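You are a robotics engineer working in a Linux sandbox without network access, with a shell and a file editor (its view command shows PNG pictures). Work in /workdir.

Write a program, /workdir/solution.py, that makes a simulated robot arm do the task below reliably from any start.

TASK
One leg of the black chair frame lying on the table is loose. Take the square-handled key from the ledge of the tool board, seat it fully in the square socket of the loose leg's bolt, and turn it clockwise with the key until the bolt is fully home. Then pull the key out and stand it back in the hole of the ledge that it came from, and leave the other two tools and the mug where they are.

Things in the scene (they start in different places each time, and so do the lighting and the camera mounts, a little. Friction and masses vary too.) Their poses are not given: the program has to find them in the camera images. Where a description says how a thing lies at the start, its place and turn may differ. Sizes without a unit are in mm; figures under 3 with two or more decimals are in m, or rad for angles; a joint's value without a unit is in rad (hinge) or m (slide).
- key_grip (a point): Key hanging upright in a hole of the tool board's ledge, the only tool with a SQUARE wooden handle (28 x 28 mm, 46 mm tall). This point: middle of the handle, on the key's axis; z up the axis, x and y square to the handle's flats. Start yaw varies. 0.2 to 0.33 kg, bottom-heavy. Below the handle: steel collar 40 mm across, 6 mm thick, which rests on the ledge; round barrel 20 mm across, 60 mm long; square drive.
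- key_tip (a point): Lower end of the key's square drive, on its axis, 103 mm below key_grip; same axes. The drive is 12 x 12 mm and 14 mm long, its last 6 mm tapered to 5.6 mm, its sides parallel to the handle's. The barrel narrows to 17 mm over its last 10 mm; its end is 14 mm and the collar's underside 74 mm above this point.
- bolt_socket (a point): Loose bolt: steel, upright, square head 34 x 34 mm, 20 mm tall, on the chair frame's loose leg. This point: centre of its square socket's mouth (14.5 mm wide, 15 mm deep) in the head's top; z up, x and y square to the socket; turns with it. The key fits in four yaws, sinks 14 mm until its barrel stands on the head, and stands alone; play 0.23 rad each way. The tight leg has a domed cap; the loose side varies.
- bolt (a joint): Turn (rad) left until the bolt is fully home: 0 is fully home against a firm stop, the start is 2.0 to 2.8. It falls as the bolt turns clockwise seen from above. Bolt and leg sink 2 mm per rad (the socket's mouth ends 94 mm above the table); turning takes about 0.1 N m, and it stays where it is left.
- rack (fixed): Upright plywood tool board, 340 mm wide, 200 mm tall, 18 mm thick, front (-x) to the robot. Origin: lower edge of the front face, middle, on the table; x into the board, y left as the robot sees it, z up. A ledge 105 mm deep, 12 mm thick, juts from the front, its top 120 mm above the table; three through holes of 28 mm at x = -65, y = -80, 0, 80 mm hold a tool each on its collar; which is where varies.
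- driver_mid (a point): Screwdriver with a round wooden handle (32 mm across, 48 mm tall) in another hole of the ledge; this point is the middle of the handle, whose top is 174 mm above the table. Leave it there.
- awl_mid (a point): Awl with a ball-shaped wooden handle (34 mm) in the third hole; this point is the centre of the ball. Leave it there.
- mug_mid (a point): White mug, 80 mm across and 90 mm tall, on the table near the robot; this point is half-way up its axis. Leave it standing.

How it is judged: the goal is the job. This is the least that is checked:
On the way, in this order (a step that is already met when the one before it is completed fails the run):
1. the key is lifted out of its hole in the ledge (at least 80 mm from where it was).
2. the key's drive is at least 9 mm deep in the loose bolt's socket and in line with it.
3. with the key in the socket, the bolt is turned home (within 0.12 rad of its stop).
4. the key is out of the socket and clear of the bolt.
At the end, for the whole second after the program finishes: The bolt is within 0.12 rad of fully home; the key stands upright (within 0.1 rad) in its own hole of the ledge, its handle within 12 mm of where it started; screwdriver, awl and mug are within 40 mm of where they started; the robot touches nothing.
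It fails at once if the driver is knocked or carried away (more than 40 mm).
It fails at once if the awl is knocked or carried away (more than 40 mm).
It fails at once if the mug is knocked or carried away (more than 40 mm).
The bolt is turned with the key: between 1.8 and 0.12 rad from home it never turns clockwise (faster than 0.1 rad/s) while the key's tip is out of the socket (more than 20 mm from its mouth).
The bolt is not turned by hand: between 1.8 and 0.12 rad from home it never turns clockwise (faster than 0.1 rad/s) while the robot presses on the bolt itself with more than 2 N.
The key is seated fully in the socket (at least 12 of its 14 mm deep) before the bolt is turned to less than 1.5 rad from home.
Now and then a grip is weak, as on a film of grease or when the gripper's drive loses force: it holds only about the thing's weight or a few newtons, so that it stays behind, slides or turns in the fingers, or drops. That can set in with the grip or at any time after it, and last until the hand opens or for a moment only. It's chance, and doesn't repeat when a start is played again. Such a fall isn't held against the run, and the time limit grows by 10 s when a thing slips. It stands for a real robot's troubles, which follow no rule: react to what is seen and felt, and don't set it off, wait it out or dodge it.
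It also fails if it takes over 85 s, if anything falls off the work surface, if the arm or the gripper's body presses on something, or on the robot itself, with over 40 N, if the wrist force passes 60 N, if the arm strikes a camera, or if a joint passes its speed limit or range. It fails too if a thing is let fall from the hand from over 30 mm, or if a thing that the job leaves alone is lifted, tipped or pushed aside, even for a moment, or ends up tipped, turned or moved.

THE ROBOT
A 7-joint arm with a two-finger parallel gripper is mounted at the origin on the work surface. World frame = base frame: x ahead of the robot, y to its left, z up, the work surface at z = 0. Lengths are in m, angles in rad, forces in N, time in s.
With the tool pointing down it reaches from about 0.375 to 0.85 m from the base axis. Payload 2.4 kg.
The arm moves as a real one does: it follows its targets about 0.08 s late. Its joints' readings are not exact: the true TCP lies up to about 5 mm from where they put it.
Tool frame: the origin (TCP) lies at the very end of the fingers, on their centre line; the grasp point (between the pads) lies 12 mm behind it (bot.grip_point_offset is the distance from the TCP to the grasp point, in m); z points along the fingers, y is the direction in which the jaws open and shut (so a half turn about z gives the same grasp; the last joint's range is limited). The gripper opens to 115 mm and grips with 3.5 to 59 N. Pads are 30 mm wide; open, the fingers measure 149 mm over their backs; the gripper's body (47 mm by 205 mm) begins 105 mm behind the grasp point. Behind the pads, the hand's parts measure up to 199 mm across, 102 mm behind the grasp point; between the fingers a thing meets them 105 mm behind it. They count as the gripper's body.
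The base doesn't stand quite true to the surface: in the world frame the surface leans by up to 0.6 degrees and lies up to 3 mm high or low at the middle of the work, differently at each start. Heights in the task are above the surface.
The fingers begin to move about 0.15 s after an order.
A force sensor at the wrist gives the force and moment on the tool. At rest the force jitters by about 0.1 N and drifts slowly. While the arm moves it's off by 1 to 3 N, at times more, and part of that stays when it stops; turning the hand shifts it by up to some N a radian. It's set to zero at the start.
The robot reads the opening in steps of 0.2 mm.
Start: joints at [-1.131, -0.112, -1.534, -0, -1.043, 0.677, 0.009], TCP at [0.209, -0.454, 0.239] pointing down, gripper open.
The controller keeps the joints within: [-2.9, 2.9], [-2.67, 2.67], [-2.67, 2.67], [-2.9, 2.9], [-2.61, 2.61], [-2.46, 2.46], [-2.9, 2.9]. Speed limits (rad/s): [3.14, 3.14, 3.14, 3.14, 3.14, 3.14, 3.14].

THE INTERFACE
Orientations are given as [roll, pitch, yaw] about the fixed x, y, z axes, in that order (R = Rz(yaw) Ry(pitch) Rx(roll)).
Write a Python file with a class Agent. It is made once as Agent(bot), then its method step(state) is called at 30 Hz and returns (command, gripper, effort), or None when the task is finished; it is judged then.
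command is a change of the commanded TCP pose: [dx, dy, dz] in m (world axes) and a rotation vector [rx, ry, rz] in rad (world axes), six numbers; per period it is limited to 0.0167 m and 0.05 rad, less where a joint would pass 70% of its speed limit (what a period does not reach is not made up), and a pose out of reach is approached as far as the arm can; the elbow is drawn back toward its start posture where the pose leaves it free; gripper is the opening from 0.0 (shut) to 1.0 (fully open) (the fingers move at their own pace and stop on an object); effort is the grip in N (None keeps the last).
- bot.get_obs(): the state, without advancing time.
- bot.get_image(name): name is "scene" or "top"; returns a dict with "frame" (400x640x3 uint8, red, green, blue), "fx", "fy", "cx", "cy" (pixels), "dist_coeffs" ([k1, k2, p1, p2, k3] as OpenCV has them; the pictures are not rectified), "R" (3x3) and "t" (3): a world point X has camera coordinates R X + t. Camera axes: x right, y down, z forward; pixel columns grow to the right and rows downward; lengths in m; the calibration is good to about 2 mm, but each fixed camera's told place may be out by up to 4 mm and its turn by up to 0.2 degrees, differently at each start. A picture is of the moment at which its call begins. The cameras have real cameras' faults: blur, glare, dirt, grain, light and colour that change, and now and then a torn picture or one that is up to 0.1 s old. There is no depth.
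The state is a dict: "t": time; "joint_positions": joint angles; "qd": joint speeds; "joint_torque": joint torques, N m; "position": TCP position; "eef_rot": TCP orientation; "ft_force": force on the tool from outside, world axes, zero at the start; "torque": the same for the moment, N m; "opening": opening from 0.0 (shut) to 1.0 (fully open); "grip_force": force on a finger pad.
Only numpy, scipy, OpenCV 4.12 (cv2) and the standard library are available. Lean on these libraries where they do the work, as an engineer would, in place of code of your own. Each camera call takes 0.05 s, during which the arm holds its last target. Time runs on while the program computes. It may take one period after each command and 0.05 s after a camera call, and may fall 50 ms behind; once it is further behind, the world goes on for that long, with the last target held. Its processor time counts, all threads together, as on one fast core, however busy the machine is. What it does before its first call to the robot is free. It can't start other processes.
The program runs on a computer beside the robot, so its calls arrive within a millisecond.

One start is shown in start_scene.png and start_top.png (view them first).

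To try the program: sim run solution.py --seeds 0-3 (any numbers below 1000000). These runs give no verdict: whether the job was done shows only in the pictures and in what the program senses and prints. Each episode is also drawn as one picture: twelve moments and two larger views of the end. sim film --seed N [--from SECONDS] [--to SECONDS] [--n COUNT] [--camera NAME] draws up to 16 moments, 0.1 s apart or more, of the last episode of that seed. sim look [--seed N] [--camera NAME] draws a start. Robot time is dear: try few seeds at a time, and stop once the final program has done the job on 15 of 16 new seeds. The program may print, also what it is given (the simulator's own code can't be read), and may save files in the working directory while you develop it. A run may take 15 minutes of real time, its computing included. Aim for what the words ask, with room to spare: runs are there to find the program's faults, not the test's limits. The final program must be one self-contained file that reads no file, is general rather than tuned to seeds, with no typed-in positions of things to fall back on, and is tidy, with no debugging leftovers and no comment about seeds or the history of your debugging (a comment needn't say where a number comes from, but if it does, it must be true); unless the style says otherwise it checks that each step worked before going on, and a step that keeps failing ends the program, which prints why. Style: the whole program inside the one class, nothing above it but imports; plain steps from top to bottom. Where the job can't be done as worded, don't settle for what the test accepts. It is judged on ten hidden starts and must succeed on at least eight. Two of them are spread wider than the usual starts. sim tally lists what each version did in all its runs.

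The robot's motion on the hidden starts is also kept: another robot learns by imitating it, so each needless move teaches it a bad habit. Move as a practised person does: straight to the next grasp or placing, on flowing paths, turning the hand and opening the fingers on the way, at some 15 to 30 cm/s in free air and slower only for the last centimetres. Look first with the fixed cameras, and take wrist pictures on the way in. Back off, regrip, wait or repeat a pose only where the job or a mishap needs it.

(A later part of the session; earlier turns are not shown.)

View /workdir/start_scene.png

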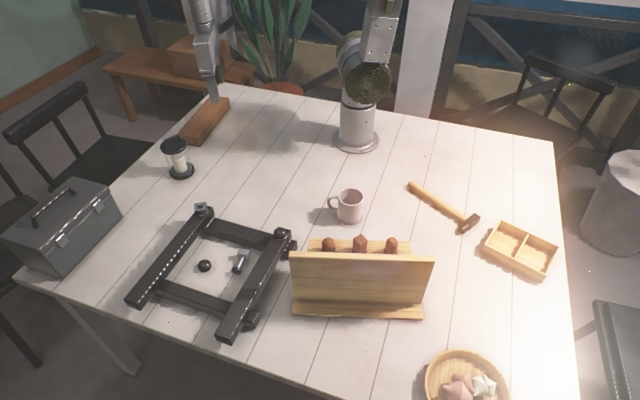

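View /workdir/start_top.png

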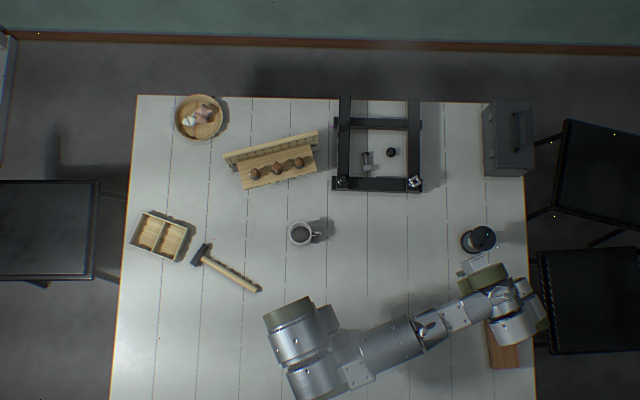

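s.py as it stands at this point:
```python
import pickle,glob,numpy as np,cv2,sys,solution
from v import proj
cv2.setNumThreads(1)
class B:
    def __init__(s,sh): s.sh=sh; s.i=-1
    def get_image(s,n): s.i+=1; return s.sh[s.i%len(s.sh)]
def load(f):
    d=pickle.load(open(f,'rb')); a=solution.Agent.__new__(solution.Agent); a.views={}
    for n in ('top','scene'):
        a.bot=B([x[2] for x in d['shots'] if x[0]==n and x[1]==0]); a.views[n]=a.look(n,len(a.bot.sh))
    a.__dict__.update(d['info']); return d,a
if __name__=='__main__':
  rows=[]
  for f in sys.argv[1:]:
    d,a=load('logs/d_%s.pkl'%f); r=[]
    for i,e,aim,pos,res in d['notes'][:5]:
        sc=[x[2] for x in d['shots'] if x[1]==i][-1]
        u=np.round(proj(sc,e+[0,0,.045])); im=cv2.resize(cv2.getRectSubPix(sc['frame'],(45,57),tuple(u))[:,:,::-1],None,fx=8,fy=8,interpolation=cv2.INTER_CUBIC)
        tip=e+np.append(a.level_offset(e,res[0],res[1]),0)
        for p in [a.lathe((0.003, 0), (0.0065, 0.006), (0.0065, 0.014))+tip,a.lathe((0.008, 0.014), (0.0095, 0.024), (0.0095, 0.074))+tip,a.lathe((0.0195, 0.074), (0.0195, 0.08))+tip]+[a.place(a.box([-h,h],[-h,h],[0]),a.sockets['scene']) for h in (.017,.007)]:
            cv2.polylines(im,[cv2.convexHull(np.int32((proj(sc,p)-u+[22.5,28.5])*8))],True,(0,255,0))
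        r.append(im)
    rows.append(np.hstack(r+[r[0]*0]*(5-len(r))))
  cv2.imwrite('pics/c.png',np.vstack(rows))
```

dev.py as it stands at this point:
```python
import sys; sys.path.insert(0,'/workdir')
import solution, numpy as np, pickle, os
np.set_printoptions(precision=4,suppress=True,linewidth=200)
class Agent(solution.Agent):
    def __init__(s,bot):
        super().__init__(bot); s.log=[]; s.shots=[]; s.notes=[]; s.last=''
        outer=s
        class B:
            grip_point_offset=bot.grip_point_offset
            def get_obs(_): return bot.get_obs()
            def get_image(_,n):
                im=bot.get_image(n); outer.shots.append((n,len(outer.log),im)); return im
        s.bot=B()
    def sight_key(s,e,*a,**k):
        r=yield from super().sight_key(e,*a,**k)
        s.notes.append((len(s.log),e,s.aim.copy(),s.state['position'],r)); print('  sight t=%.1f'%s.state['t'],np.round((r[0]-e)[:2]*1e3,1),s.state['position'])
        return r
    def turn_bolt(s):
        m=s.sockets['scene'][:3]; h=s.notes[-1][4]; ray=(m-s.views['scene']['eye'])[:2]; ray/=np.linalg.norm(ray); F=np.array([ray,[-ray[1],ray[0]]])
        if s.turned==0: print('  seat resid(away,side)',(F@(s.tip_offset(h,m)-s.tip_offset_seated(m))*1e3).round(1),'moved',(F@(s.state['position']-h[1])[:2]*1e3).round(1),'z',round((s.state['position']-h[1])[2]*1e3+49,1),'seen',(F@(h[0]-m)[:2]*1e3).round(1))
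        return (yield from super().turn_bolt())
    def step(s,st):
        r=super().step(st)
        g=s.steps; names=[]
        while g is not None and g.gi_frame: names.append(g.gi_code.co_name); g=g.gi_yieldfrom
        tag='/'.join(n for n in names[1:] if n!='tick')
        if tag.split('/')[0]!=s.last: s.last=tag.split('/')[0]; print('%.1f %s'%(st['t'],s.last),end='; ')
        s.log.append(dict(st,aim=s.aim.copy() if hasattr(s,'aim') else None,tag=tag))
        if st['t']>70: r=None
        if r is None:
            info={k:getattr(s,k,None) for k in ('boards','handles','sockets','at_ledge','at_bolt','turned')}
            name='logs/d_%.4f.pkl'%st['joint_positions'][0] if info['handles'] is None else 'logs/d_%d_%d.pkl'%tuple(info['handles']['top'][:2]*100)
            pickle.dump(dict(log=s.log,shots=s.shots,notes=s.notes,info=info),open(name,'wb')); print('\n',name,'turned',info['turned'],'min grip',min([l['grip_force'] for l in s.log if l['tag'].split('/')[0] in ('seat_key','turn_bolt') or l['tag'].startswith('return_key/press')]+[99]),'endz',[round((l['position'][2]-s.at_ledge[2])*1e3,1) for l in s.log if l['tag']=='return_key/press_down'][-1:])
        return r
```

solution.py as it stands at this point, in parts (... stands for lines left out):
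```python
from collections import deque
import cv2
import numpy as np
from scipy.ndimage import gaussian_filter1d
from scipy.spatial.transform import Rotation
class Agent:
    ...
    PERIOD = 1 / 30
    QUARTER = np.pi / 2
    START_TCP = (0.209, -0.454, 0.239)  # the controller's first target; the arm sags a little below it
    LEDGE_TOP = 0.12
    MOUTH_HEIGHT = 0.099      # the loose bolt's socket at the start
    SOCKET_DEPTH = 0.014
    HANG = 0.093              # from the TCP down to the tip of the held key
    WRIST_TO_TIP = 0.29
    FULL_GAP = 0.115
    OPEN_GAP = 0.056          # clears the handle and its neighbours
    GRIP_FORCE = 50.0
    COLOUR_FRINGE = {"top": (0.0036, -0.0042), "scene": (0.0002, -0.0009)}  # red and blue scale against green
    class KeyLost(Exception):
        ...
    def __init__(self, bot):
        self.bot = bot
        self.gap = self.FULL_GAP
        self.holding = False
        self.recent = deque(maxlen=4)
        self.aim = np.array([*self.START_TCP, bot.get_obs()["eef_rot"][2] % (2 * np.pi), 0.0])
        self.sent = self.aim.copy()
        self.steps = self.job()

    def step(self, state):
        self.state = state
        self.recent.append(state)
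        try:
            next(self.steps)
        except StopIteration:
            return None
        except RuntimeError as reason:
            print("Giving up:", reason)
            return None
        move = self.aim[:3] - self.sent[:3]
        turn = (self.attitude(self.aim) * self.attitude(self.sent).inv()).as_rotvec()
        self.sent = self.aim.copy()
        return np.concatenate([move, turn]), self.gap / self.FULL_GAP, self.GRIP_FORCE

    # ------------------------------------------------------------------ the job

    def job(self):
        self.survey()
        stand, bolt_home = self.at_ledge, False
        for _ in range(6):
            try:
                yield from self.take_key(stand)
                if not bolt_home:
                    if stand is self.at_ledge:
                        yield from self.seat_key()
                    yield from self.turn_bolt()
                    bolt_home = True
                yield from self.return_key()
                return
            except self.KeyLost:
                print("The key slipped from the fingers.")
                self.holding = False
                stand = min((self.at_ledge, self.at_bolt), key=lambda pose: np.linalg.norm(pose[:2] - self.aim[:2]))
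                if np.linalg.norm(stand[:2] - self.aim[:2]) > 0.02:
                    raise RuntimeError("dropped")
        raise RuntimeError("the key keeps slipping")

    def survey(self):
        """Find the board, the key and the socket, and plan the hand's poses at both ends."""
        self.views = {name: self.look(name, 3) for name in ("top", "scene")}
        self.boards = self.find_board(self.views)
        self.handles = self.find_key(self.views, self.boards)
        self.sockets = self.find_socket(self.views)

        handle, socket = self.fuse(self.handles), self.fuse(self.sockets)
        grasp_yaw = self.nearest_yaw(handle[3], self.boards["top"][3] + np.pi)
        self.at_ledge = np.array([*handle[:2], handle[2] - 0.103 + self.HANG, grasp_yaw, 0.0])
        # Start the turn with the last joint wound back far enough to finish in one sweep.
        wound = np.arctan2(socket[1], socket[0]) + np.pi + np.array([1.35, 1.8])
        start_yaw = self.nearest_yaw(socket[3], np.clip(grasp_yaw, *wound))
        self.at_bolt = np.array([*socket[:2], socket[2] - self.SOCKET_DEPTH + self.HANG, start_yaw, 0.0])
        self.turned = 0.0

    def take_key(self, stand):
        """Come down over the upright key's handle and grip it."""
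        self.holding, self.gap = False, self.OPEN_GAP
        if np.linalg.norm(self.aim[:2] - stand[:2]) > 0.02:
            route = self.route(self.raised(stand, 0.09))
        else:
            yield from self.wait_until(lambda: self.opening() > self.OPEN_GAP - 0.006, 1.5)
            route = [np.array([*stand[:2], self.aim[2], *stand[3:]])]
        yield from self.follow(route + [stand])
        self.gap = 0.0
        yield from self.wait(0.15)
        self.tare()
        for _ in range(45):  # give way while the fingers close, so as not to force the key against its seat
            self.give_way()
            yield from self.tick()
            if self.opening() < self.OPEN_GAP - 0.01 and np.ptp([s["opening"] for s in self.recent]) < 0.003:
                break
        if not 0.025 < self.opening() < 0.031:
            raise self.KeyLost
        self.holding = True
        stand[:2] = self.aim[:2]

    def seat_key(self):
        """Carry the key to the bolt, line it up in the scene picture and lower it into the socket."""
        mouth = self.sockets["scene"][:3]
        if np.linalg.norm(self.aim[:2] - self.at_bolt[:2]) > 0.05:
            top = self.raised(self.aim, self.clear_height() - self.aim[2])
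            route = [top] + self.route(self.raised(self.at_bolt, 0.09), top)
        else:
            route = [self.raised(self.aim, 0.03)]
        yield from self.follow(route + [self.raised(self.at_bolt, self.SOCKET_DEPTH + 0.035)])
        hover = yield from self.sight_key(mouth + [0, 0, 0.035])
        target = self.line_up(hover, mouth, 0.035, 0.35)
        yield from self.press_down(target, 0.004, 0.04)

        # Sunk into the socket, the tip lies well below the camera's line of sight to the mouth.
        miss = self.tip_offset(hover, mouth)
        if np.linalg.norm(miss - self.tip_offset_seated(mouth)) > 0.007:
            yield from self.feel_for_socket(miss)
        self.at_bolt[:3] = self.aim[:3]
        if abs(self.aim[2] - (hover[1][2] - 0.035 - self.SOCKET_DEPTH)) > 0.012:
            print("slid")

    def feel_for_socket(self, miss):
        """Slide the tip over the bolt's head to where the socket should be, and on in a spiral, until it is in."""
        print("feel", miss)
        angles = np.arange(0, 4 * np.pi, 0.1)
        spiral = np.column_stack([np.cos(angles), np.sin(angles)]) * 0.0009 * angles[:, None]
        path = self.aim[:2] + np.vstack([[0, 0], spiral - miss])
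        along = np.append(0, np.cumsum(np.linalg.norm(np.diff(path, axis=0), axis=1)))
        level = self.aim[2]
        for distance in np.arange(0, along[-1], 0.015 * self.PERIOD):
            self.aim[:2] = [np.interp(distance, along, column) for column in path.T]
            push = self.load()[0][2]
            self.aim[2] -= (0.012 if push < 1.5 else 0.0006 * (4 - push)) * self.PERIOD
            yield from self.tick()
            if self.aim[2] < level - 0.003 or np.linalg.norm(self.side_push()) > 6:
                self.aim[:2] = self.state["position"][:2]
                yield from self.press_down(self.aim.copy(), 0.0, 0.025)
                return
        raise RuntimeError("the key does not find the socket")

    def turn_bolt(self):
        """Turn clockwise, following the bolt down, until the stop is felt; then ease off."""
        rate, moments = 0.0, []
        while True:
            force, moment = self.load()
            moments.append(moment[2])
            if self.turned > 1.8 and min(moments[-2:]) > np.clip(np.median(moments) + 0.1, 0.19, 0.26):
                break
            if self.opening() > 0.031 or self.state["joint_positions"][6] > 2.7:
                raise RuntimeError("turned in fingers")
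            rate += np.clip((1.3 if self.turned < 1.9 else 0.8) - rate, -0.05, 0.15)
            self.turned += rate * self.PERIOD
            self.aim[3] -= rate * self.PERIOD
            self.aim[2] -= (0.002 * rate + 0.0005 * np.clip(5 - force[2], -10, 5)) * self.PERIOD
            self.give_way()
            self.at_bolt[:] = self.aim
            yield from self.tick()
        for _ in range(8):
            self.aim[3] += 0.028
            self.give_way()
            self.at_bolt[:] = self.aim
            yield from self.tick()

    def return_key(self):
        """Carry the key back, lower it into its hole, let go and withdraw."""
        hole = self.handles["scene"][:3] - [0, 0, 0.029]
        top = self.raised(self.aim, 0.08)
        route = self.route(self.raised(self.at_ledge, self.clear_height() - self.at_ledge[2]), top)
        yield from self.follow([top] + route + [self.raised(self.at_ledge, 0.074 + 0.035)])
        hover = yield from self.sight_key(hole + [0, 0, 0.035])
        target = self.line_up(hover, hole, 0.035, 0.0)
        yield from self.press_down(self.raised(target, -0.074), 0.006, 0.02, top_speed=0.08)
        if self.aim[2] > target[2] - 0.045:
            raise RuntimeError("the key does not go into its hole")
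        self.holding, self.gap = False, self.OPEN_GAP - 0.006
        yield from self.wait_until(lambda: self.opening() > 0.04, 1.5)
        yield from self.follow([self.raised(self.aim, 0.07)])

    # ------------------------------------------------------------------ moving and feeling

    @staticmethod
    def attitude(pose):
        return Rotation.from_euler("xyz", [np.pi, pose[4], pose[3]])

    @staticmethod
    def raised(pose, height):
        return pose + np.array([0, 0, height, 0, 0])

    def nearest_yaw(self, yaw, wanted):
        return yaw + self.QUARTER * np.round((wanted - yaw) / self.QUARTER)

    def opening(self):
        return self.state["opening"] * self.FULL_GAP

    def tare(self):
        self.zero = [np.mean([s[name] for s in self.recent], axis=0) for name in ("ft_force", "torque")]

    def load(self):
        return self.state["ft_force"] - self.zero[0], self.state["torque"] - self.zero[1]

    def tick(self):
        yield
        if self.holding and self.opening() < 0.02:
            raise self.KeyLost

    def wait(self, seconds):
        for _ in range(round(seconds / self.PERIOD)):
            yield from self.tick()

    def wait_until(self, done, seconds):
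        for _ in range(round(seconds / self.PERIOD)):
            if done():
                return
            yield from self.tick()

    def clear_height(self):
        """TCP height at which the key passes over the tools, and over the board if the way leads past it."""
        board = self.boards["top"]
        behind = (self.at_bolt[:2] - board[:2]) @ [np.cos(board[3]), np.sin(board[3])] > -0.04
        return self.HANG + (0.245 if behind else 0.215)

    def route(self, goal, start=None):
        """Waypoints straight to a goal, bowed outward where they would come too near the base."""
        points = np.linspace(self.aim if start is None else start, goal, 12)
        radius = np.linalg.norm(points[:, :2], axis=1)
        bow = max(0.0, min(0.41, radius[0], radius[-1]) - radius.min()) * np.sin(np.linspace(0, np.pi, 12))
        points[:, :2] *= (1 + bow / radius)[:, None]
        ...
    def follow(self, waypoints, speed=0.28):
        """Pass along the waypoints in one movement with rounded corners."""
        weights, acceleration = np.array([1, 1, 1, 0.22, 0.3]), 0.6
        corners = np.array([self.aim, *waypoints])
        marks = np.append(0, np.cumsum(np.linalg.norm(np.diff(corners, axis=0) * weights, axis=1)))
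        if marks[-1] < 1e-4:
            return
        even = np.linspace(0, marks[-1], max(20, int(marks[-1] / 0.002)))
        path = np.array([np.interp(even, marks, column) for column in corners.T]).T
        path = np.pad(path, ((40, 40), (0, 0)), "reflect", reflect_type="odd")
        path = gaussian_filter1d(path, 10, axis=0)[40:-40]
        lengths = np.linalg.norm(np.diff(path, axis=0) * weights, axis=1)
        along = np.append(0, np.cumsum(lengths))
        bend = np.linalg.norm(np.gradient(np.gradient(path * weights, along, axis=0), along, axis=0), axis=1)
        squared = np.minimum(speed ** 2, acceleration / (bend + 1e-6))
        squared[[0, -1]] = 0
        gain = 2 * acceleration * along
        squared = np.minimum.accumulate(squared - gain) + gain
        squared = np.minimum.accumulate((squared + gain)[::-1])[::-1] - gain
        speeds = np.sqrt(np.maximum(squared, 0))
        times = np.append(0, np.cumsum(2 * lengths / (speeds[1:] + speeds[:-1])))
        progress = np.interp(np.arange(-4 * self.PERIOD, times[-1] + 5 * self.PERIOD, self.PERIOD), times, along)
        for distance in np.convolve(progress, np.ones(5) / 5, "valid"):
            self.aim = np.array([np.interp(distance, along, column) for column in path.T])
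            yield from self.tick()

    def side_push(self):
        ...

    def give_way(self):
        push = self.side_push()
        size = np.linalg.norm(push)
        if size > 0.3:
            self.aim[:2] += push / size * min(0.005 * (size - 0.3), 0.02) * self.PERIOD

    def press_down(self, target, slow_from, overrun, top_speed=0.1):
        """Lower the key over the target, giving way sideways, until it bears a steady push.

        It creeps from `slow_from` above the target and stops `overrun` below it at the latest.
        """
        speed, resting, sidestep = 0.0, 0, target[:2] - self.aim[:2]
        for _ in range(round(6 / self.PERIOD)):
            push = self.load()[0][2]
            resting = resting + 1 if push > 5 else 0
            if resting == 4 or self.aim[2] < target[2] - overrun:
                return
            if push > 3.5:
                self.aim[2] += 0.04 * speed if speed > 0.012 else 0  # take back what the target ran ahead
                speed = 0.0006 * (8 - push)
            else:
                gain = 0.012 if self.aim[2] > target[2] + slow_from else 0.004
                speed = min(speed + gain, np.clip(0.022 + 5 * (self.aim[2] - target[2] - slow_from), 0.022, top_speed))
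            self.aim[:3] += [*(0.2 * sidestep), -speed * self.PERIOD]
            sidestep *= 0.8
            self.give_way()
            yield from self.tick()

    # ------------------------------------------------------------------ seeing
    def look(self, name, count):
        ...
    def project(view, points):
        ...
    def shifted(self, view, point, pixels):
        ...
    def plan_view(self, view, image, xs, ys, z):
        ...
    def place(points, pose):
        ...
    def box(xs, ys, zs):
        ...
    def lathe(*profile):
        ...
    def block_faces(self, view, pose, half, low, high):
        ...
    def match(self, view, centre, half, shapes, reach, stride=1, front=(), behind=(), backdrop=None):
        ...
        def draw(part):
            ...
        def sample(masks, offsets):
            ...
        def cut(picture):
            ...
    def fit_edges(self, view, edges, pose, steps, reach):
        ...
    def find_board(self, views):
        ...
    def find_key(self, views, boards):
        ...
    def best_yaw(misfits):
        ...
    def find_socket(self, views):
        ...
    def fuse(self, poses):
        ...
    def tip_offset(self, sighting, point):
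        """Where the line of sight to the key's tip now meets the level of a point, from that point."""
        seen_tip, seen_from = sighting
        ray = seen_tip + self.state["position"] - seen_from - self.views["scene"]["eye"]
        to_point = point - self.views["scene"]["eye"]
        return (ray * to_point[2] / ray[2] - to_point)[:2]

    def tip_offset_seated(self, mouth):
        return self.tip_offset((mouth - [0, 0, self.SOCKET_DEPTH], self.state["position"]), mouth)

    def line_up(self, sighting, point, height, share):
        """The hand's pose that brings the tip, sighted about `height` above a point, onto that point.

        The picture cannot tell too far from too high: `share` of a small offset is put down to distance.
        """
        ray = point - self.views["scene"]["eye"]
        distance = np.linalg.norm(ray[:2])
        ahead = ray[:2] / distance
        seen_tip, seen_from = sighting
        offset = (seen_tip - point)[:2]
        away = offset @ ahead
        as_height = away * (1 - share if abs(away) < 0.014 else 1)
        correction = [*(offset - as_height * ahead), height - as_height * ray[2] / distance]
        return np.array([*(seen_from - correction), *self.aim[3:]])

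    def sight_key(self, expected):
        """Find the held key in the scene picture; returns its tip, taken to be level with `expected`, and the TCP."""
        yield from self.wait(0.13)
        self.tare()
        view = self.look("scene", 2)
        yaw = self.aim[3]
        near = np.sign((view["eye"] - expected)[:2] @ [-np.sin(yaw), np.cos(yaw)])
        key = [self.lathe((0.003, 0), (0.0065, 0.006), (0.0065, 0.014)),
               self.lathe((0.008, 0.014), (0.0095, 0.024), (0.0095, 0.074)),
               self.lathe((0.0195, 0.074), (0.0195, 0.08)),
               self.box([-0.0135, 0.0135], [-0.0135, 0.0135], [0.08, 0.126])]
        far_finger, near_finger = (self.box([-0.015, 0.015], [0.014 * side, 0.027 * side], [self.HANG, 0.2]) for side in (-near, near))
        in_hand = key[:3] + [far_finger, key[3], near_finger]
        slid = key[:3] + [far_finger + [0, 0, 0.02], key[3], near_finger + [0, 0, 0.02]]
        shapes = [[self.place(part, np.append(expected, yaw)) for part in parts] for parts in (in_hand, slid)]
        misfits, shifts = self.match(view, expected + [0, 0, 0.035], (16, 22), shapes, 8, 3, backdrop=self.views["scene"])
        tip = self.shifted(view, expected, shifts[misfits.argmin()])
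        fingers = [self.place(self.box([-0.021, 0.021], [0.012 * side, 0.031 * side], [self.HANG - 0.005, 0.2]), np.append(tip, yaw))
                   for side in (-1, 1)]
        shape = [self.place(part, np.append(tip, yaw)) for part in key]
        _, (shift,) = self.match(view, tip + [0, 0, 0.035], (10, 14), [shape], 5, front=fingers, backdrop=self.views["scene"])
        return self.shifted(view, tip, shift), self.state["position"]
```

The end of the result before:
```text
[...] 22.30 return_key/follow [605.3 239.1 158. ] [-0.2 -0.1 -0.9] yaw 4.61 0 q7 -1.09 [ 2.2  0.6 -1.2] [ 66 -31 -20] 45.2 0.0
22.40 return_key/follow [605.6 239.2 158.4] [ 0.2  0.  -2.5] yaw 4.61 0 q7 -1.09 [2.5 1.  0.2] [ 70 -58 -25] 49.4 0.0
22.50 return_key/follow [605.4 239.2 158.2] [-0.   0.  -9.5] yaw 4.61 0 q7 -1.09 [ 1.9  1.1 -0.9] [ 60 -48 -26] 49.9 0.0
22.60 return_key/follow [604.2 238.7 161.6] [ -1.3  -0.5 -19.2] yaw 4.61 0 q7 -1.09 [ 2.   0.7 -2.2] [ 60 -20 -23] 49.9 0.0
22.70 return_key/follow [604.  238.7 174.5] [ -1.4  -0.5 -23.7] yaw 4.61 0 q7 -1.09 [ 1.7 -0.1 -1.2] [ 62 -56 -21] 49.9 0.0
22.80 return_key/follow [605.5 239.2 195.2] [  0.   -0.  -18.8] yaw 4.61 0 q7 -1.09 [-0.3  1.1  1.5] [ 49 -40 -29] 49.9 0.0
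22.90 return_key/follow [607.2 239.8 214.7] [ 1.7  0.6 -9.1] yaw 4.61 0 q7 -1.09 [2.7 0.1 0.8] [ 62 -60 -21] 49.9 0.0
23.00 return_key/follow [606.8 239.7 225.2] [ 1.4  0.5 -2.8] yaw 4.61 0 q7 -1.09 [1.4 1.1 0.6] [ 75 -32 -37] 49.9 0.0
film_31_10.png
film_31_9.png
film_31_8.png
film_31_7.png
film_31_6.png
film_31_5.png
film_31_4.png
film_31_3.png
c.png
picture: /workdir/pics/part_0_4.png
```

```bash
cd /workdir; cat > s2.py <<'E'
from s import *
from collections import deque
def resight(d,a,note):
    i,e,aim,pos,res=note
    a.bot=B([x[2] for x in d['shots'] if x[1]==i]); a.aim=aim; a.state=d['log'][min(i,len(d['log'])-1)]; a.state=dict(a.state,position=pos); a.holding=False; a.recent=[a.state]
    g=a.sight_key(e)
    try:
        while 1: next(g)
    except StopIteration as x: return x.value
if __name__=='__main__':
  ims=[];np.set_printoptions(precision=1,suppress=True); import time
  for f in sorted(glob.glob('logs/d_*.pkl'))[int(sys.argv[1]) if len(sys.argv)>1 else 0:]:
    d,a=load(f)
    for note in d['notes']:
        i,e,aim,pos,res=note
        if e[2]<.12: continue
        t=time.time();r=resight(d,a,note); tip=r[0]; sc=a.bot.sh[-1]
        print(f,(tip-e)[:2]*1e3,getattr(a,'dbg',''),round(time.time()-t,2))
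        u=np.round(proj(sc,e+[0,0,.035])); im=cv2.resize(cv2.getRectSubPix(sc['frame'],(41,57),tuple(u))[:,:,::-1],None,fx=6,fy=6,interpolation=cv2.INTER_CUBIC)
        for p in [a.lathe((0.003, 0), (0.0065, 0.006), (0.0095, 0.024), (0.0095, 0.074))+tip,a.lathe((0.0195, 0.074), (0.0195, 0.08))+tip]:
            cv2.polylines(im,[cv2.convexHull(np.int32((proj(sc,p)-u+[20.5,28.5])*6))],True,(0,255,0))
        ims.append(im)
  ims=ims[:40]; ims+=[ims[0]*0]*(-len(ims)%8)
  cv2.imwrite('pics/c.png',np.vstack([np.hstack(ims[i:i+8]) for i in range(0,len(ims),8)]))
E
OMP_NUM_THREADS=1 python3 s2.py
```

View /workdir/pics/c.png

```text
logs/d_47_28.pkl [-6.9 -6.3]  0.14
logs/d_47_28.pkl [-5.6 -2.8]  0.07
logs/d_48_22.pkl [-1.5 -2.7]  0.06
logs/d_48_22.pkl [ 1.3 -3.4]  0.06
logs/d_50_44.pkl [-1.5 -6. ]  0.06
logs/d_50_44.pkl [-0.3  0.8]  0.06
logs/d_52_27.pkl [-1.7  0.1]  0.06
logs/d_52_27.pkl [-3.4 -0.6]  0.06
logs/d_54_29.pkl [-5.9 -4.2]  0.07
logs/d_54_29.pkl [-3.8 -2.3]  0.07
logs/d_54_32.pkl [-8.9 -4.5]  0.07
logs/d_54_32.pkl [-7.7 -1.5]  0.07
logs/d_56_11.pkl [-4.4 -3.7]  0.06
logs/d_56_11.pkl [-2.8 -2.8]  0.06
logs/d_56_21.pkl [-3.4 -4.3]  0.06
logs/d_56_21.pkl [-4.6 -3.8]  0.06
logs/d_60_23.pkl [-4.4 -2.5]  0.07
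logs/d_60_23.pkl [31.9  3.3]  0.06
logs/d_65_14.pkl [-4.1 -2.3]  0.06
logs/d_65_14.pkl [-3.6 -2.1]  0.07
logs/d_65_17.pkl [-4.6 -4.1]  0.06
logs/d_65_17.pkl [-3.8 -1.2]  0.07
```

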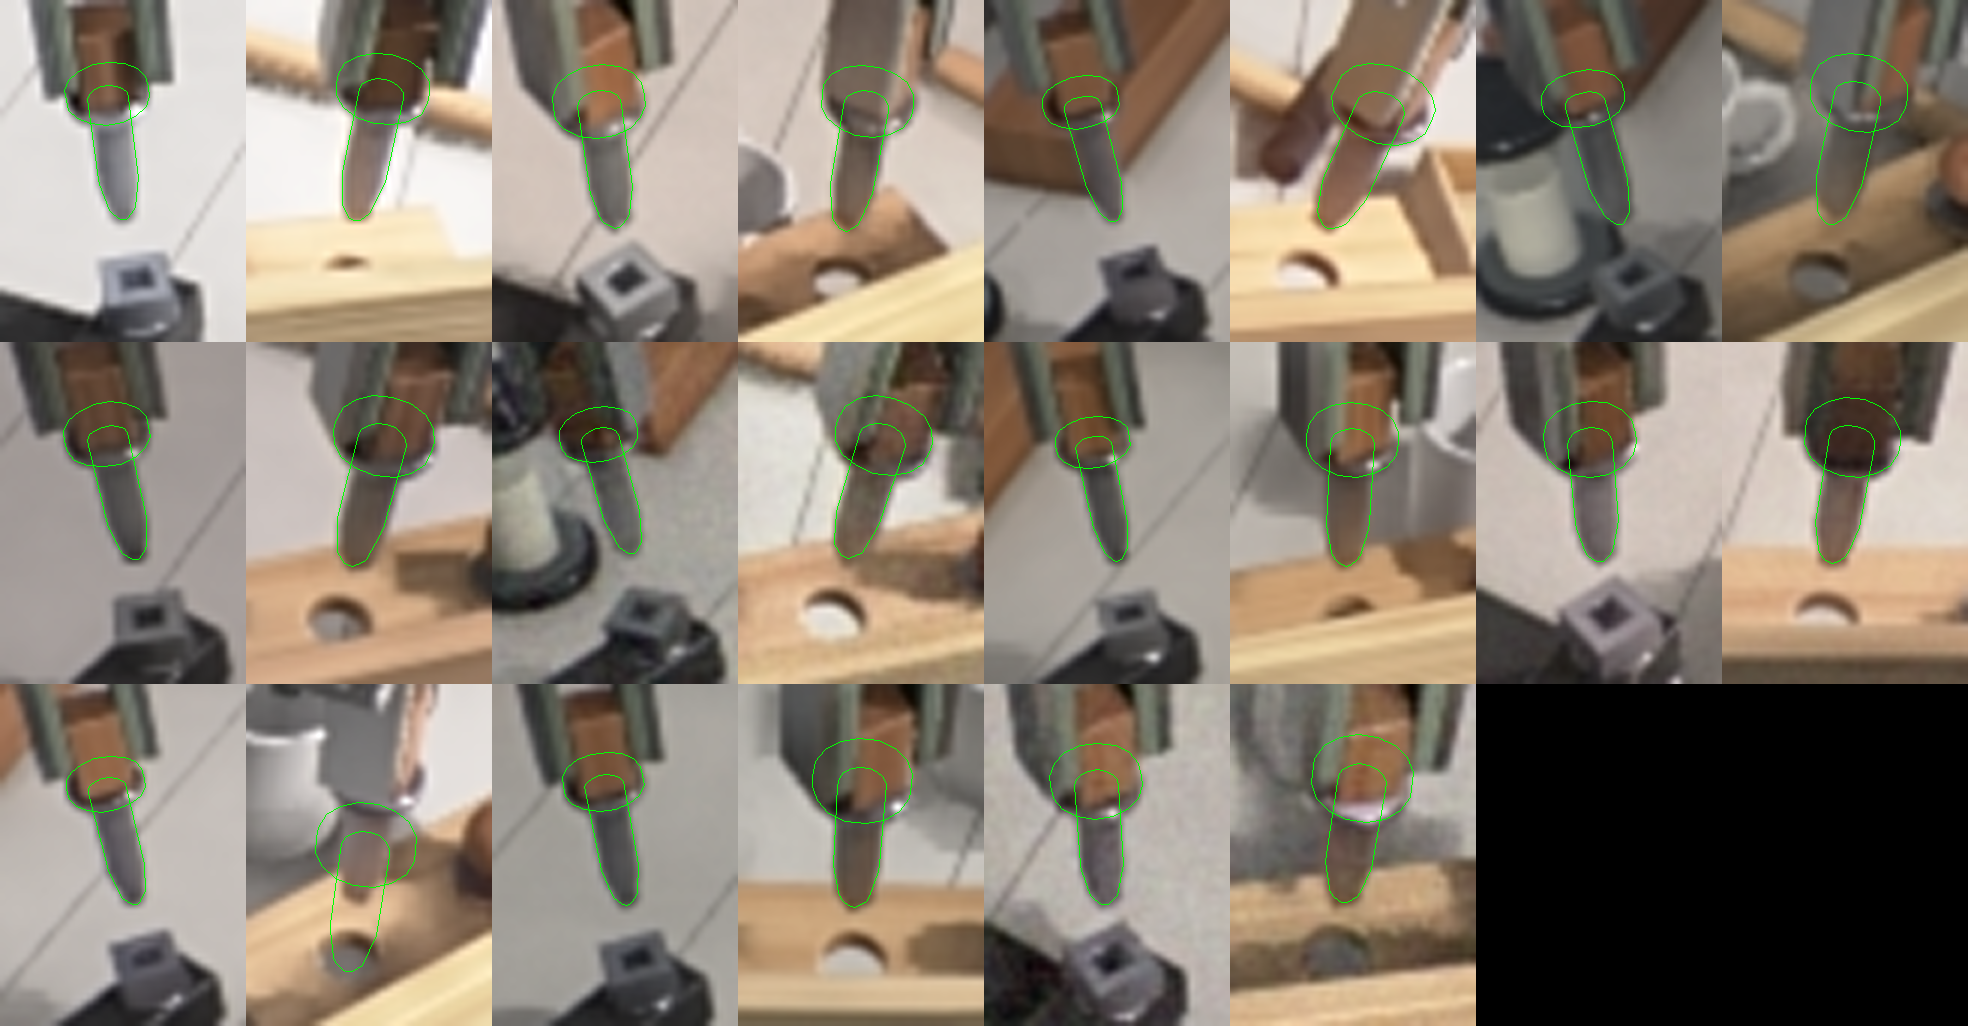

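```bash
cd /workdir; python3 - <<'E'
s=open('solution.py').read()
def R(a,b):
    global s
    assert a in s,a
    s=s.replace(a,b)
def S(a,b,new):
    global s
    i=s.index(a); j=s.index(b,i) if b else len(s); s=s[:i]+new+s[j:]
S("    def job(self)","    def survey",'''    def job(self):
        self.survey()
        stand, bolt_home = self.at_ledge, False
        for _ in range(6):
            try:
                if stand is None:
                    stand = yield from self.recover_key()
                if not (bolt_home and stand is self.at_ledge):
                    yield from self.take_key(stand)
                    if not bolt_home:
                        yield from self.drive_bolt(seated=stand is self.at_bolt)
                        bolt_home = True
                    yield from self.return_key()
                if self.handle_shows(self.handles["scene"][:3]):
                    return
                raise self.KeyLost("the key is not standing in its hole")
            except self.KeyLost as mishap:
                print("Mishap:", mishap)
                stand = None
        raise RuntimeError("the key keeps getting away")

''')
R("        self.turned = 0.0\n","        self.turned = 0.0\n        self.backdrop = self.views[\"scene\"]\n")
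S("    def take_key","    def feel_for_socket",'''    def take_key(self, stand):
        """Come down over the upright key's handle and grip it."""
        for _ in range(3):
            self.holding, self.gap = False, self.OPEN_GAP
            if np.linalg.norm(self.aim[:2] - stand[:2]) > 0.03:
                route = self.route(self.raised(stand, 0.09))
            else:
                yield from self.wait_until(lambda: self.opening() > self.OPEN_GAP - 0.006, 1.5)
                route = [self.raised(stand, self.aim[2] - stand[2])]
            yield from self.follow(route + [stand])
            yield from self.close_fingers()
            if self.grip_is_sound():
                stand[:2] = self.aim[:2]
                return
            if self.opening() > 0.033 and stand is self.at_ledge:  # caught across its corners
                stand[3] = self.nearest_yaw(stand[3] + 0.6, stand[3])
        raise RuntimeError("the key's handle cannot be gripped firmly")

    def drive_bolt(self, seated):
        for _ in range(3):
            if not seated:
                yield from self.seat_key()
            if (yield from self.turn_bolt()):
                return
            print("Mishap: the key turns without taking the bolt along")
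            seated = False
        raise RuntimeError("the key does not engage the bolt")

    def seat_key(self):
        """Carry the key to the bolt, line it up in the scene picture and lower it into the socket."""
        mouth = self.sockets["scene"][:3] - [0, 0, self.PITCH * self.turned]
        self.at_bolt[3] = self.nearest_yaw(self.at_bolt[3], self.start_yaw)
        if np.linalg.norm(self.aim[:2] - self.at_bolt[:2]) > 0.05:
            top = self.raised(self.aim, self.clear_height() - self.aim[2])
            route = [top] + self.route(self.raised(self.at_bolt, 0.09), top)
        else:
            route = [self.raised(self.aim, 0.045)]
        yield from self.follow(route + [self.raised(self.at_bolt, self.SOCKET_DEPTH + self.HOVER)])
        sighting, picture = yield from self.sight_key(mouth, self.views["scene"])
        self.backdrop = picture
        if not (yield from self.press_down(self.line_up(sighting, mouth, 0.35), 0.004, self.at_bolt[2] - 0.025)):
            raise RuntimeError("the key passes by the bolt")

        # A seated tip lies 14 mm under the mouth; one that is seen higher or to the side stands on the head.
        miss = self.tip_offset(sighting, mouth)
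        seated = self.tip_offset((mouth - [0, 0, self.SOCKET_DEPTH], self.state["position"]), mouth)
        if miss @ seated < 0.65 * seated @ seated and np.linalg.norm(miss - seated) > 0.006:
            yield from self.feel_for_socket(miss)
        self.at_bolt[:2] = self.aim[:2]
        if abs(self.aim[2] - self.at_bolt[2]) > 0.01:
            print("Mishap: the key has slid in the fingers")
            yield from self.take_key(self.at_bolt)
        self.at_bolt[2] = self.aim[2]

''')
R('''        print("feel", miss)
''','''        print("Mishap: the key stands beside the socket")
''')
R('''                yield from self.press_down(self.aim.copy(), 0.0, 0.025)
                return
''','''                if (yield from self.press_down(self.aim.copy(), 0.0, level - 0.03)):
                    return
                break
''')
S("    def turn_bolt","    # ------------------------------------------------------------------ moving",'''    def turn_bolt(self):
        """Turn clockwise, following the bolt down, until the stop is felt. False if the bolt is never felt."""
        rate, swept, regrips, moments = 0.0, 0.0, 0, []
        while True:
            force, moment = self.load()
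            moments.append(moment[2])
            drag = np.median(moments)
            if self.turned > 1.8 and min(moments[-2:]) > np.clip(drag + 0.1, 0.19, 0.26):
                break
            if swept > 0.9 and np.percentile(moments, 80) < 0.035:
                self.turned -= swept
                self.at_bolt += [0, 0, self.PITCH * swept, swept, 0]
                return False
            wrist = self.state["joint_positions"][6]
            if not self.grip_is_sound() or self.aim[2] < self.at_bolt[2] - 0.005 or wrist > 2.7:
                regrips += 1
                if regrips > 4:
                    raise RuntimeError("the bolt's stop is never reached")
                print("Mishap: the key needs a fresh grip")
                twist = max(0.0, self.opening() / 0.028 - 1)
                self.at_bolt[3] += 0.1 + twist + (self.QUARTER if wrist > 2.7 else 0)
                yield from self.take_key(self.at_bolt)
                rate = 0.0
            rate += np.clip((1.3 if self.turned < 1.9 else 0.8) - rate, -0.05, 0.15)
            angle = rate * self.PERIOD
            self.turned, swept = self.turned + angle, swept + angle
            self.aim[2] -= self.PITCH * angle + 0.0005 * np.clip(5 - force[2], -10, 5) * self.PERIOD
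            self.aim[3] -= angle
            self.give_way()
            self.at_bolt[:] = [*self.aim[:2], self.at_bolt[2] - self.PITCH * angle, *self.aim[3:]]
            yield from self.tick()
        for _ in range(8):  # ease off within the play, so that the key comes out freely
            self.aim[3] += 0.028
            self.give_way()
            self.at_bolt[[0, 1, 3]] = self.aim[[0, 1, 3]]
            yield from self.tick()
        return True

    def return_key(self):
        """Carry the key back, lower it into its hole, let go and withdraw."""
        hole = self.handles["scene"][:3] - [0, 0, 0.029]
        top = self.raised(self.aim, 0.08)
        route = self.route(self.raised(self.at_ledge, self.clear_height() - self.at_ledge[2]), top)
        yield from self.follow([top] + route + [self.raised(self.at_ledge, self.BARREL + self.HOVER)])
        sighting, _ = yield from self.sight_key(hole, self.backdrop)
        yield from self.lower_into_hole(self.raised(self.line_up(sighting, hole, 0.0), -self.BARREL))
        yield from self.let_go()

    def lower_into_hole(self, seat):
        """Lower the key until its collar rests on the ledge, trying round about if the barrel catches."""
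        for shift in np.array([[0, 0], [1, 0], [-1, 0], [0, 1], [0, -1]]) * 0.007:
            target = seat + [*shift, 0, 0, 0]
            if not (yield from self.press_down(target, 0.005, min(seat[2], self.at_ledge[2]) - 0.022, top_speed=0.08)):
                break
            if self.aim[2] < seat[2] + 0.035:
                return
            print("Mishap: the key catches on the ledge")
            yield from self.follow([self.raised(self.aim, 0.012)])
        raise RuntimeError("the key does not go into its hole")

    def let_go(self):
        """Open the fingers and draw them back off the handle."""
        self.holding, self.gap = False, self.OPEN_GAP - 0.006
        yield from self.wait_until(lambda: self.opening() > 0.04, 1.5)
        yield from self.follow([self.aim - np.append(self.attitude(self.aim).apply([0, 0, 0.07]), [0, 0])])

    def recover_key(self):
        """Find the key after losing it; returns the place where it stands ready to be gripped."""
        self.holding, self.gap = False, self.OPEN_GAP
        in_socket = self.sockets["scene"][:3] + [0, 0, 0.087]
        for stand, handle in ((self.at_ledge, self.handles["scene"][:3]), (self.at_bolt, in_socket)):
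            if np.linalg.norm(self.aim[:2] - stand[:2]) < 0.05:
                yield from self.wait_until(lambda: self.opening() > 0.04, 1.5)
                yield from self.follow([self.raised(self.aim, max(0.0, stand[2] + 0.07 - self.aim[2]))])
                if self.handle_shows(handle) and self.missed_at is not stand:
                    return stand
        yield from self.follow([self.raised(self.aim, 0.02)] + self.route(self.start))
        yield from self.wait(0.3)
        self.look("top", 3), self.look("scene", 3)
        raise RuntimeError("dropped")

''')
R("        self.holding = False\n        self.recent","        self.holding, self.missed_at = False, None\n        self.recent")
R("            yield from self.close_fingers()\n","            self.missed_at = stand\n            yield from self.close_fingers()\n            self.missed_at = None\n")
R("self.aim = np.array([*self.START_TCP","self.start = np.array([*self.START_TCP")
R("        self.sent = self.aim.copy()\n        self.steps","        self.aim, self.sent = self.start.copy(), self.start.copy()\n        self.steps")
R("        start_yaw = self","        self.start_yaw = self"); R("self.HANG, start_yaw","self.HANG, self.start_yaw")
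R("            raise self.KeyLost\n\n    def wait(","            raise self.KeyLost(\"the key has slipped from the fingers\")\n\n    def wait(")
R("    def clear_height",'''    def close_fingers(self):
        """Grip, giving way sideways so as not to force the key against its seat."""
        self.gap = 0.0
        yield from self.wait(0.15)
        self.tare()
        for _ in range(45):
            self.give_way()
            yield from self.tick()
            if self.opening() < self.OPEN_GAP - 0.01 and np.ptp([s["opening"] for s in self.recent]) < 0.003:
                break
        if self.opening() < 0.022:
            raise self.KeyLost("the fingers have closed on nothing")
        self.holding = True

    def grip_is_sound(self):
        """The pads lie flat on the handle and press properly."""
        return self.opening() < 0.0305 and max(s["grip_force"] for s in self.recent) > 0.4 * self.GRIP_FORCE

    def clear_height''')
R("slow_from, overrun, top_speed","slow_from, floor, top_speed")
R("It creeps from `slow_from` above the target and stops `overrun` below it at the latest.","It creeps from `slow_from` above the target. False if the hand sinks to `floor` without that push.")
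R('''            if resting == 4 or self.aim[2] < target[2] - overrun:
                return
''','''            if resting == 4 or self.aim[2] < floor:
                break
''')
R('''            sidestep *= 0.8
            self.give_way()
            yield from self.tick()
''','''            sidestep *= 0.8
            self.give_way()
            yield from self.tick()
        return push > 2
''')
R("0.22, 0.3]), 0.6","0.2, 0.3]), 0.6")
R("    HANG =","    PITCH = 0.002             # the bolt's sinking per radian\n    BARREL = 0.074            # from the key's tip up to its collar\n    HOVER = 0.035             # the tip's height over a hole when it is sighted; more than the key can slide\n    HANG =")
S("    def tip_offset_seated","    def line_up","")
R("point, height, share):","point, share):"); R("sighted about `height` above a point","sighted while hovering over a point"); R("), height - as_height","), self.HOVER - as_height")
S("    def sight_key","        yield from self.wait(0.13)",'''    def handle_shows(self, point):
        """Whether the scene picture shows the handle's red wood around a point."""
        def redness(view, centre):
            pixel = self.project(view, centre + [0, 0, 0.01])
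            patch = cv2.getRectSubPix(view["colour"], (5, 5), pixel.tolist())
            return np.median(patch[..., 1] / patch[..., 0])

        return redness(self.look("scene", 2), point) > 0.55 * redness(self.views["scene"], self.handles["scene"][:3])

    def sight_key(self, point, backdrop):
        """Find the held key over a point in the scene picture, against a picture of that place without it.

        Returns the sighting (the tip, taken to be at hovering height, and the TCP) and the picture.
        """
        expected = point + [0, 0, self.HOVER]
''')
R('backdrop=self.views["scene"])','backdrop=backdrop)')
R('''        return self.shifted(view, tip, shift), self.state["position"]
''','''        tip = self.shifted(view, tip, shift)
        return (self.shifted(view, tip, self.project(view, tip - [0, 0, 0.0025]) - self.project(view, tip)), self.state["position"]), view
''')
open('solution.py','w').write(s)
s=open('dev.py').read()
R("r=yield from super().sight_key(e,*a,**k)","rr=yield from super().sight_key(e,*a,**k); r=rr[0]; e=e+[0,0,.035]")
R("s.state['position'])\n        return r","s.state['position'])\n        return rr")
R("s.tip_offset_seated(m)","s.tip_offset((m-[0,0,.014],s.state['position']),m)")
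R("        if tag.split","        tag=tag.replace('drive_bolt/','').replace('job/','')\n        if tag.split")
R("l['tag']=='return_key/press_down'","l['tag'].startswith('return_key/lower')")
R("'logs/d_%d_%d.pkl'%tuple(info['handles']['top'][:2]*100)","'logs/%s_%d_%d.pkl'%(s.PRE,*(info['handles']['top'][:2]*100))")
R("    def __init__(s,bot):","    PRE='d'\n    def __init__(s,bot):")
open('dev.py','w').write(s)
E
cat > drop.py <<'E'
import sys; sys.path.insert(0,'/workdir')
import dev, numpy as np
class Agent(dev.Agent):
    """Test only: lets the key fall once, somewhere on the way to the bolt."""
    PRE='x'; left=None
    def step(s,st):
        r=super().step(st)
        if r is None: return r
        if s.left is None and s.last=='seat_key':
            f=np.linalg.norm(s.aim[:2]-s.at_ledge[:2])/np.linalg.norm(s.at_bolt[:2]-s.at_ledge[:2])
            if f>0.05+0.9*((s.handles['top'][0]*7919)%1): s.left=3; print('DROP at',round(f,2),s.aim)
        if s.left: s.left-=1; return r[0],0.3,r[2]
        return r
E
sim run drop.py --seeds 20-27 | grep -v drawn
cat > s3.py <<'E'
from s import *
ims=[]
for f in sorted(glob.glob('logs/x_*.pkl')):
    d=pickle.load(open(f,'rb')); print(f)
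    ims.append(np.hstack([[x[2] for x in d['shots'] if x[0]==n][-1]['frame'][y:y+240,x:x+w,::-1] for n,y,x,w in (('top',80,130,380),('scene',100,80,480))]))
cv2.imwrite('pics/c.png',np.vstack([np.hstack(ims[i:i+2]) for i in range(0,len(ims)-1,2)]))
E
python3 s3.py
```

View /workdir/pics/c.png

```text
seed 20: ran (15.1 s, 0.33 s of it while the program computed)
  peaks (forces smoothed over 0.04 s; joint_speed as a share of its limit): {'wrist_N': 4.44, 'joint_speed': 0.29}
  printed:
    0.0 take_key; 6.0 seat_key; DROP at 0.77 [ 0.466  -0.1111  0.2768  4.8743  0.    ]
    Mishap: the key has slipped from the fingers
    9.4 recover_key; Giving up: dropped
    13.5 ; 
     logs/x_47_39.pkl turned 0.0 min grip 0.0 endz []
seed 21: ran (13.37 s, 0.37 s of it while the program computed)
  peaks (forces smoothed over 0.04 s; joint_speed as a share of its limit): {'wrist_N': 5.17, 'joint_speed': 0.41}
  printed:
    0.0 take_key; 5.5 seat_key; DROP at 0.48 [0.6083 0.1297 0.2897 4.1825 0.    ]
    Mishap: the key has slipped from the fingers
    7.8 recover_key; Giving up: dropped
    11.8 ; 
     logs/x_65_26.pkl turned 0.0 min grip 0.0 endz []
seed 22: ran (12.57 s, 0.37 s of it while the program computed)
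  peaks (forces smoothed over 0.04 s; joint_speed as a share of its limit): {'wrist_N': 5.85, 'joint_speed': 0.21}
  printed:
    0.0 take_key; 5.5 seat_key; DROP at 0.31 [0.5278 0.156  0.2955 3.6136 0.    ]
    Mishap: the key has slipped from the fingers
    7.5 recover_key; Giving up: dropped
    11.0 ; 
     logs/x_53_29.pkl turned 0.0 min grip 0.0 endz []
seed 23: ran (13.13 s, 0.37 s of it while the program computed)
  peaks (forces smoothed over 0.04 s; joint_speed as a share of its limit): {'wrist_N': 5.15, 'joint_speed': 0.2}
  printed:
    0.0 take_key; 5.8 seat_key; DROP at 0.17 [0.4772 0.2394 0.3012 4.1166 0.    ]
    Mishap: the key has slipped from the fingers
    7.7 recover_key; Giving up: dropped
    11.5 ; 
     logs/x_45_34.pkl turned 0.0 min grip 0.0 endz []
seed 24: ran (13.97 s, 0.4 s of it while the program computed)
  peaks (forces smoothed over 0.04 s; joint_speed as a share of its limit): {'wrist_N': 5.82, 'joint_speed': 0.2}
  printed:
    0.0 take_key; 5.2 seat_key; DROP at 0.94 [ 0.5581 -0.3319  0.2689  3.4455  0.    ]
    Mishap: the key has slipped from the fingers
    8.6 recover_key; Giving up: dropped
    12.4 ; 
     logs/x_61_17.pkl turned 0.0 min grip 0.0 endz []
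seed 25: ran (12.08 s, 0.42 s of it while the program computed)
  peaks (forces smoothed over 0.04 s; joint_speed as a share of its limit): {'wrist_N': 6.21, 'joint_speed': 0.26}
  printed:
    0.0 take_key; 5.2 seat_key; DROP at 0.3 [0.4513 0.0523 0.2959 3.7044 0.    ]
    Mishap: the key has slipped from the fingers
    7.3 recover_key; Giving up: dropped
    10.5 ; 
     logs/x_47_21.pkl turned 0.0 min grip 0.0 endz []
seed 26: ran (13.22 s, 0.39 s of it while the program computed)
  peaks (forces smoothed over 0.04 s; joint_speed as a share of its limit): {'wrist_N': 6.1, 'joint_speed': 0.19}
  printed:
    0.0 take_key; 5.8 seat_key; DROP at 0.37 [0.5748 0.0961 0.2922 4.3329 0.    ]
    Mishap: the key has slipped from the fingers
    8.0 recover_key; Giving up: dropped
    11.6 ; 
     logs/x_55_26.pkl turned 0.0 min grip 0.0 endz []
seed 27: ran (13.11 s, 0.34 s of it while the program computed)
  peaks (forces smoothed over 0.04 s; joint_speed as a share of its limit): {'wrist_N': 5.37, 'joint_speed': 0.19}
  printed:
    0.0 take_key; 5.7 seat_key; DROP at 0.25 [0.4562 0.1473 0.2976 4.3674 0.    ]
    Mishap: the key has slipped from the fingers
    7.9 recover_key; Giving up: dropped
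    11.5 ; 
     logs/x_45_31.pkl turned 0.0 min grip 0.0 endz []
8 run
logs/x_45_31.pkl
logs/x_45_34.pkl
logs/x_47_21.pkl
logs/x_47_39.pkl
logs/x_53_29.pkl
logs/x_55_26.pkl
logs/x_61_17.pkl
logs/x_65_26.pkl
```

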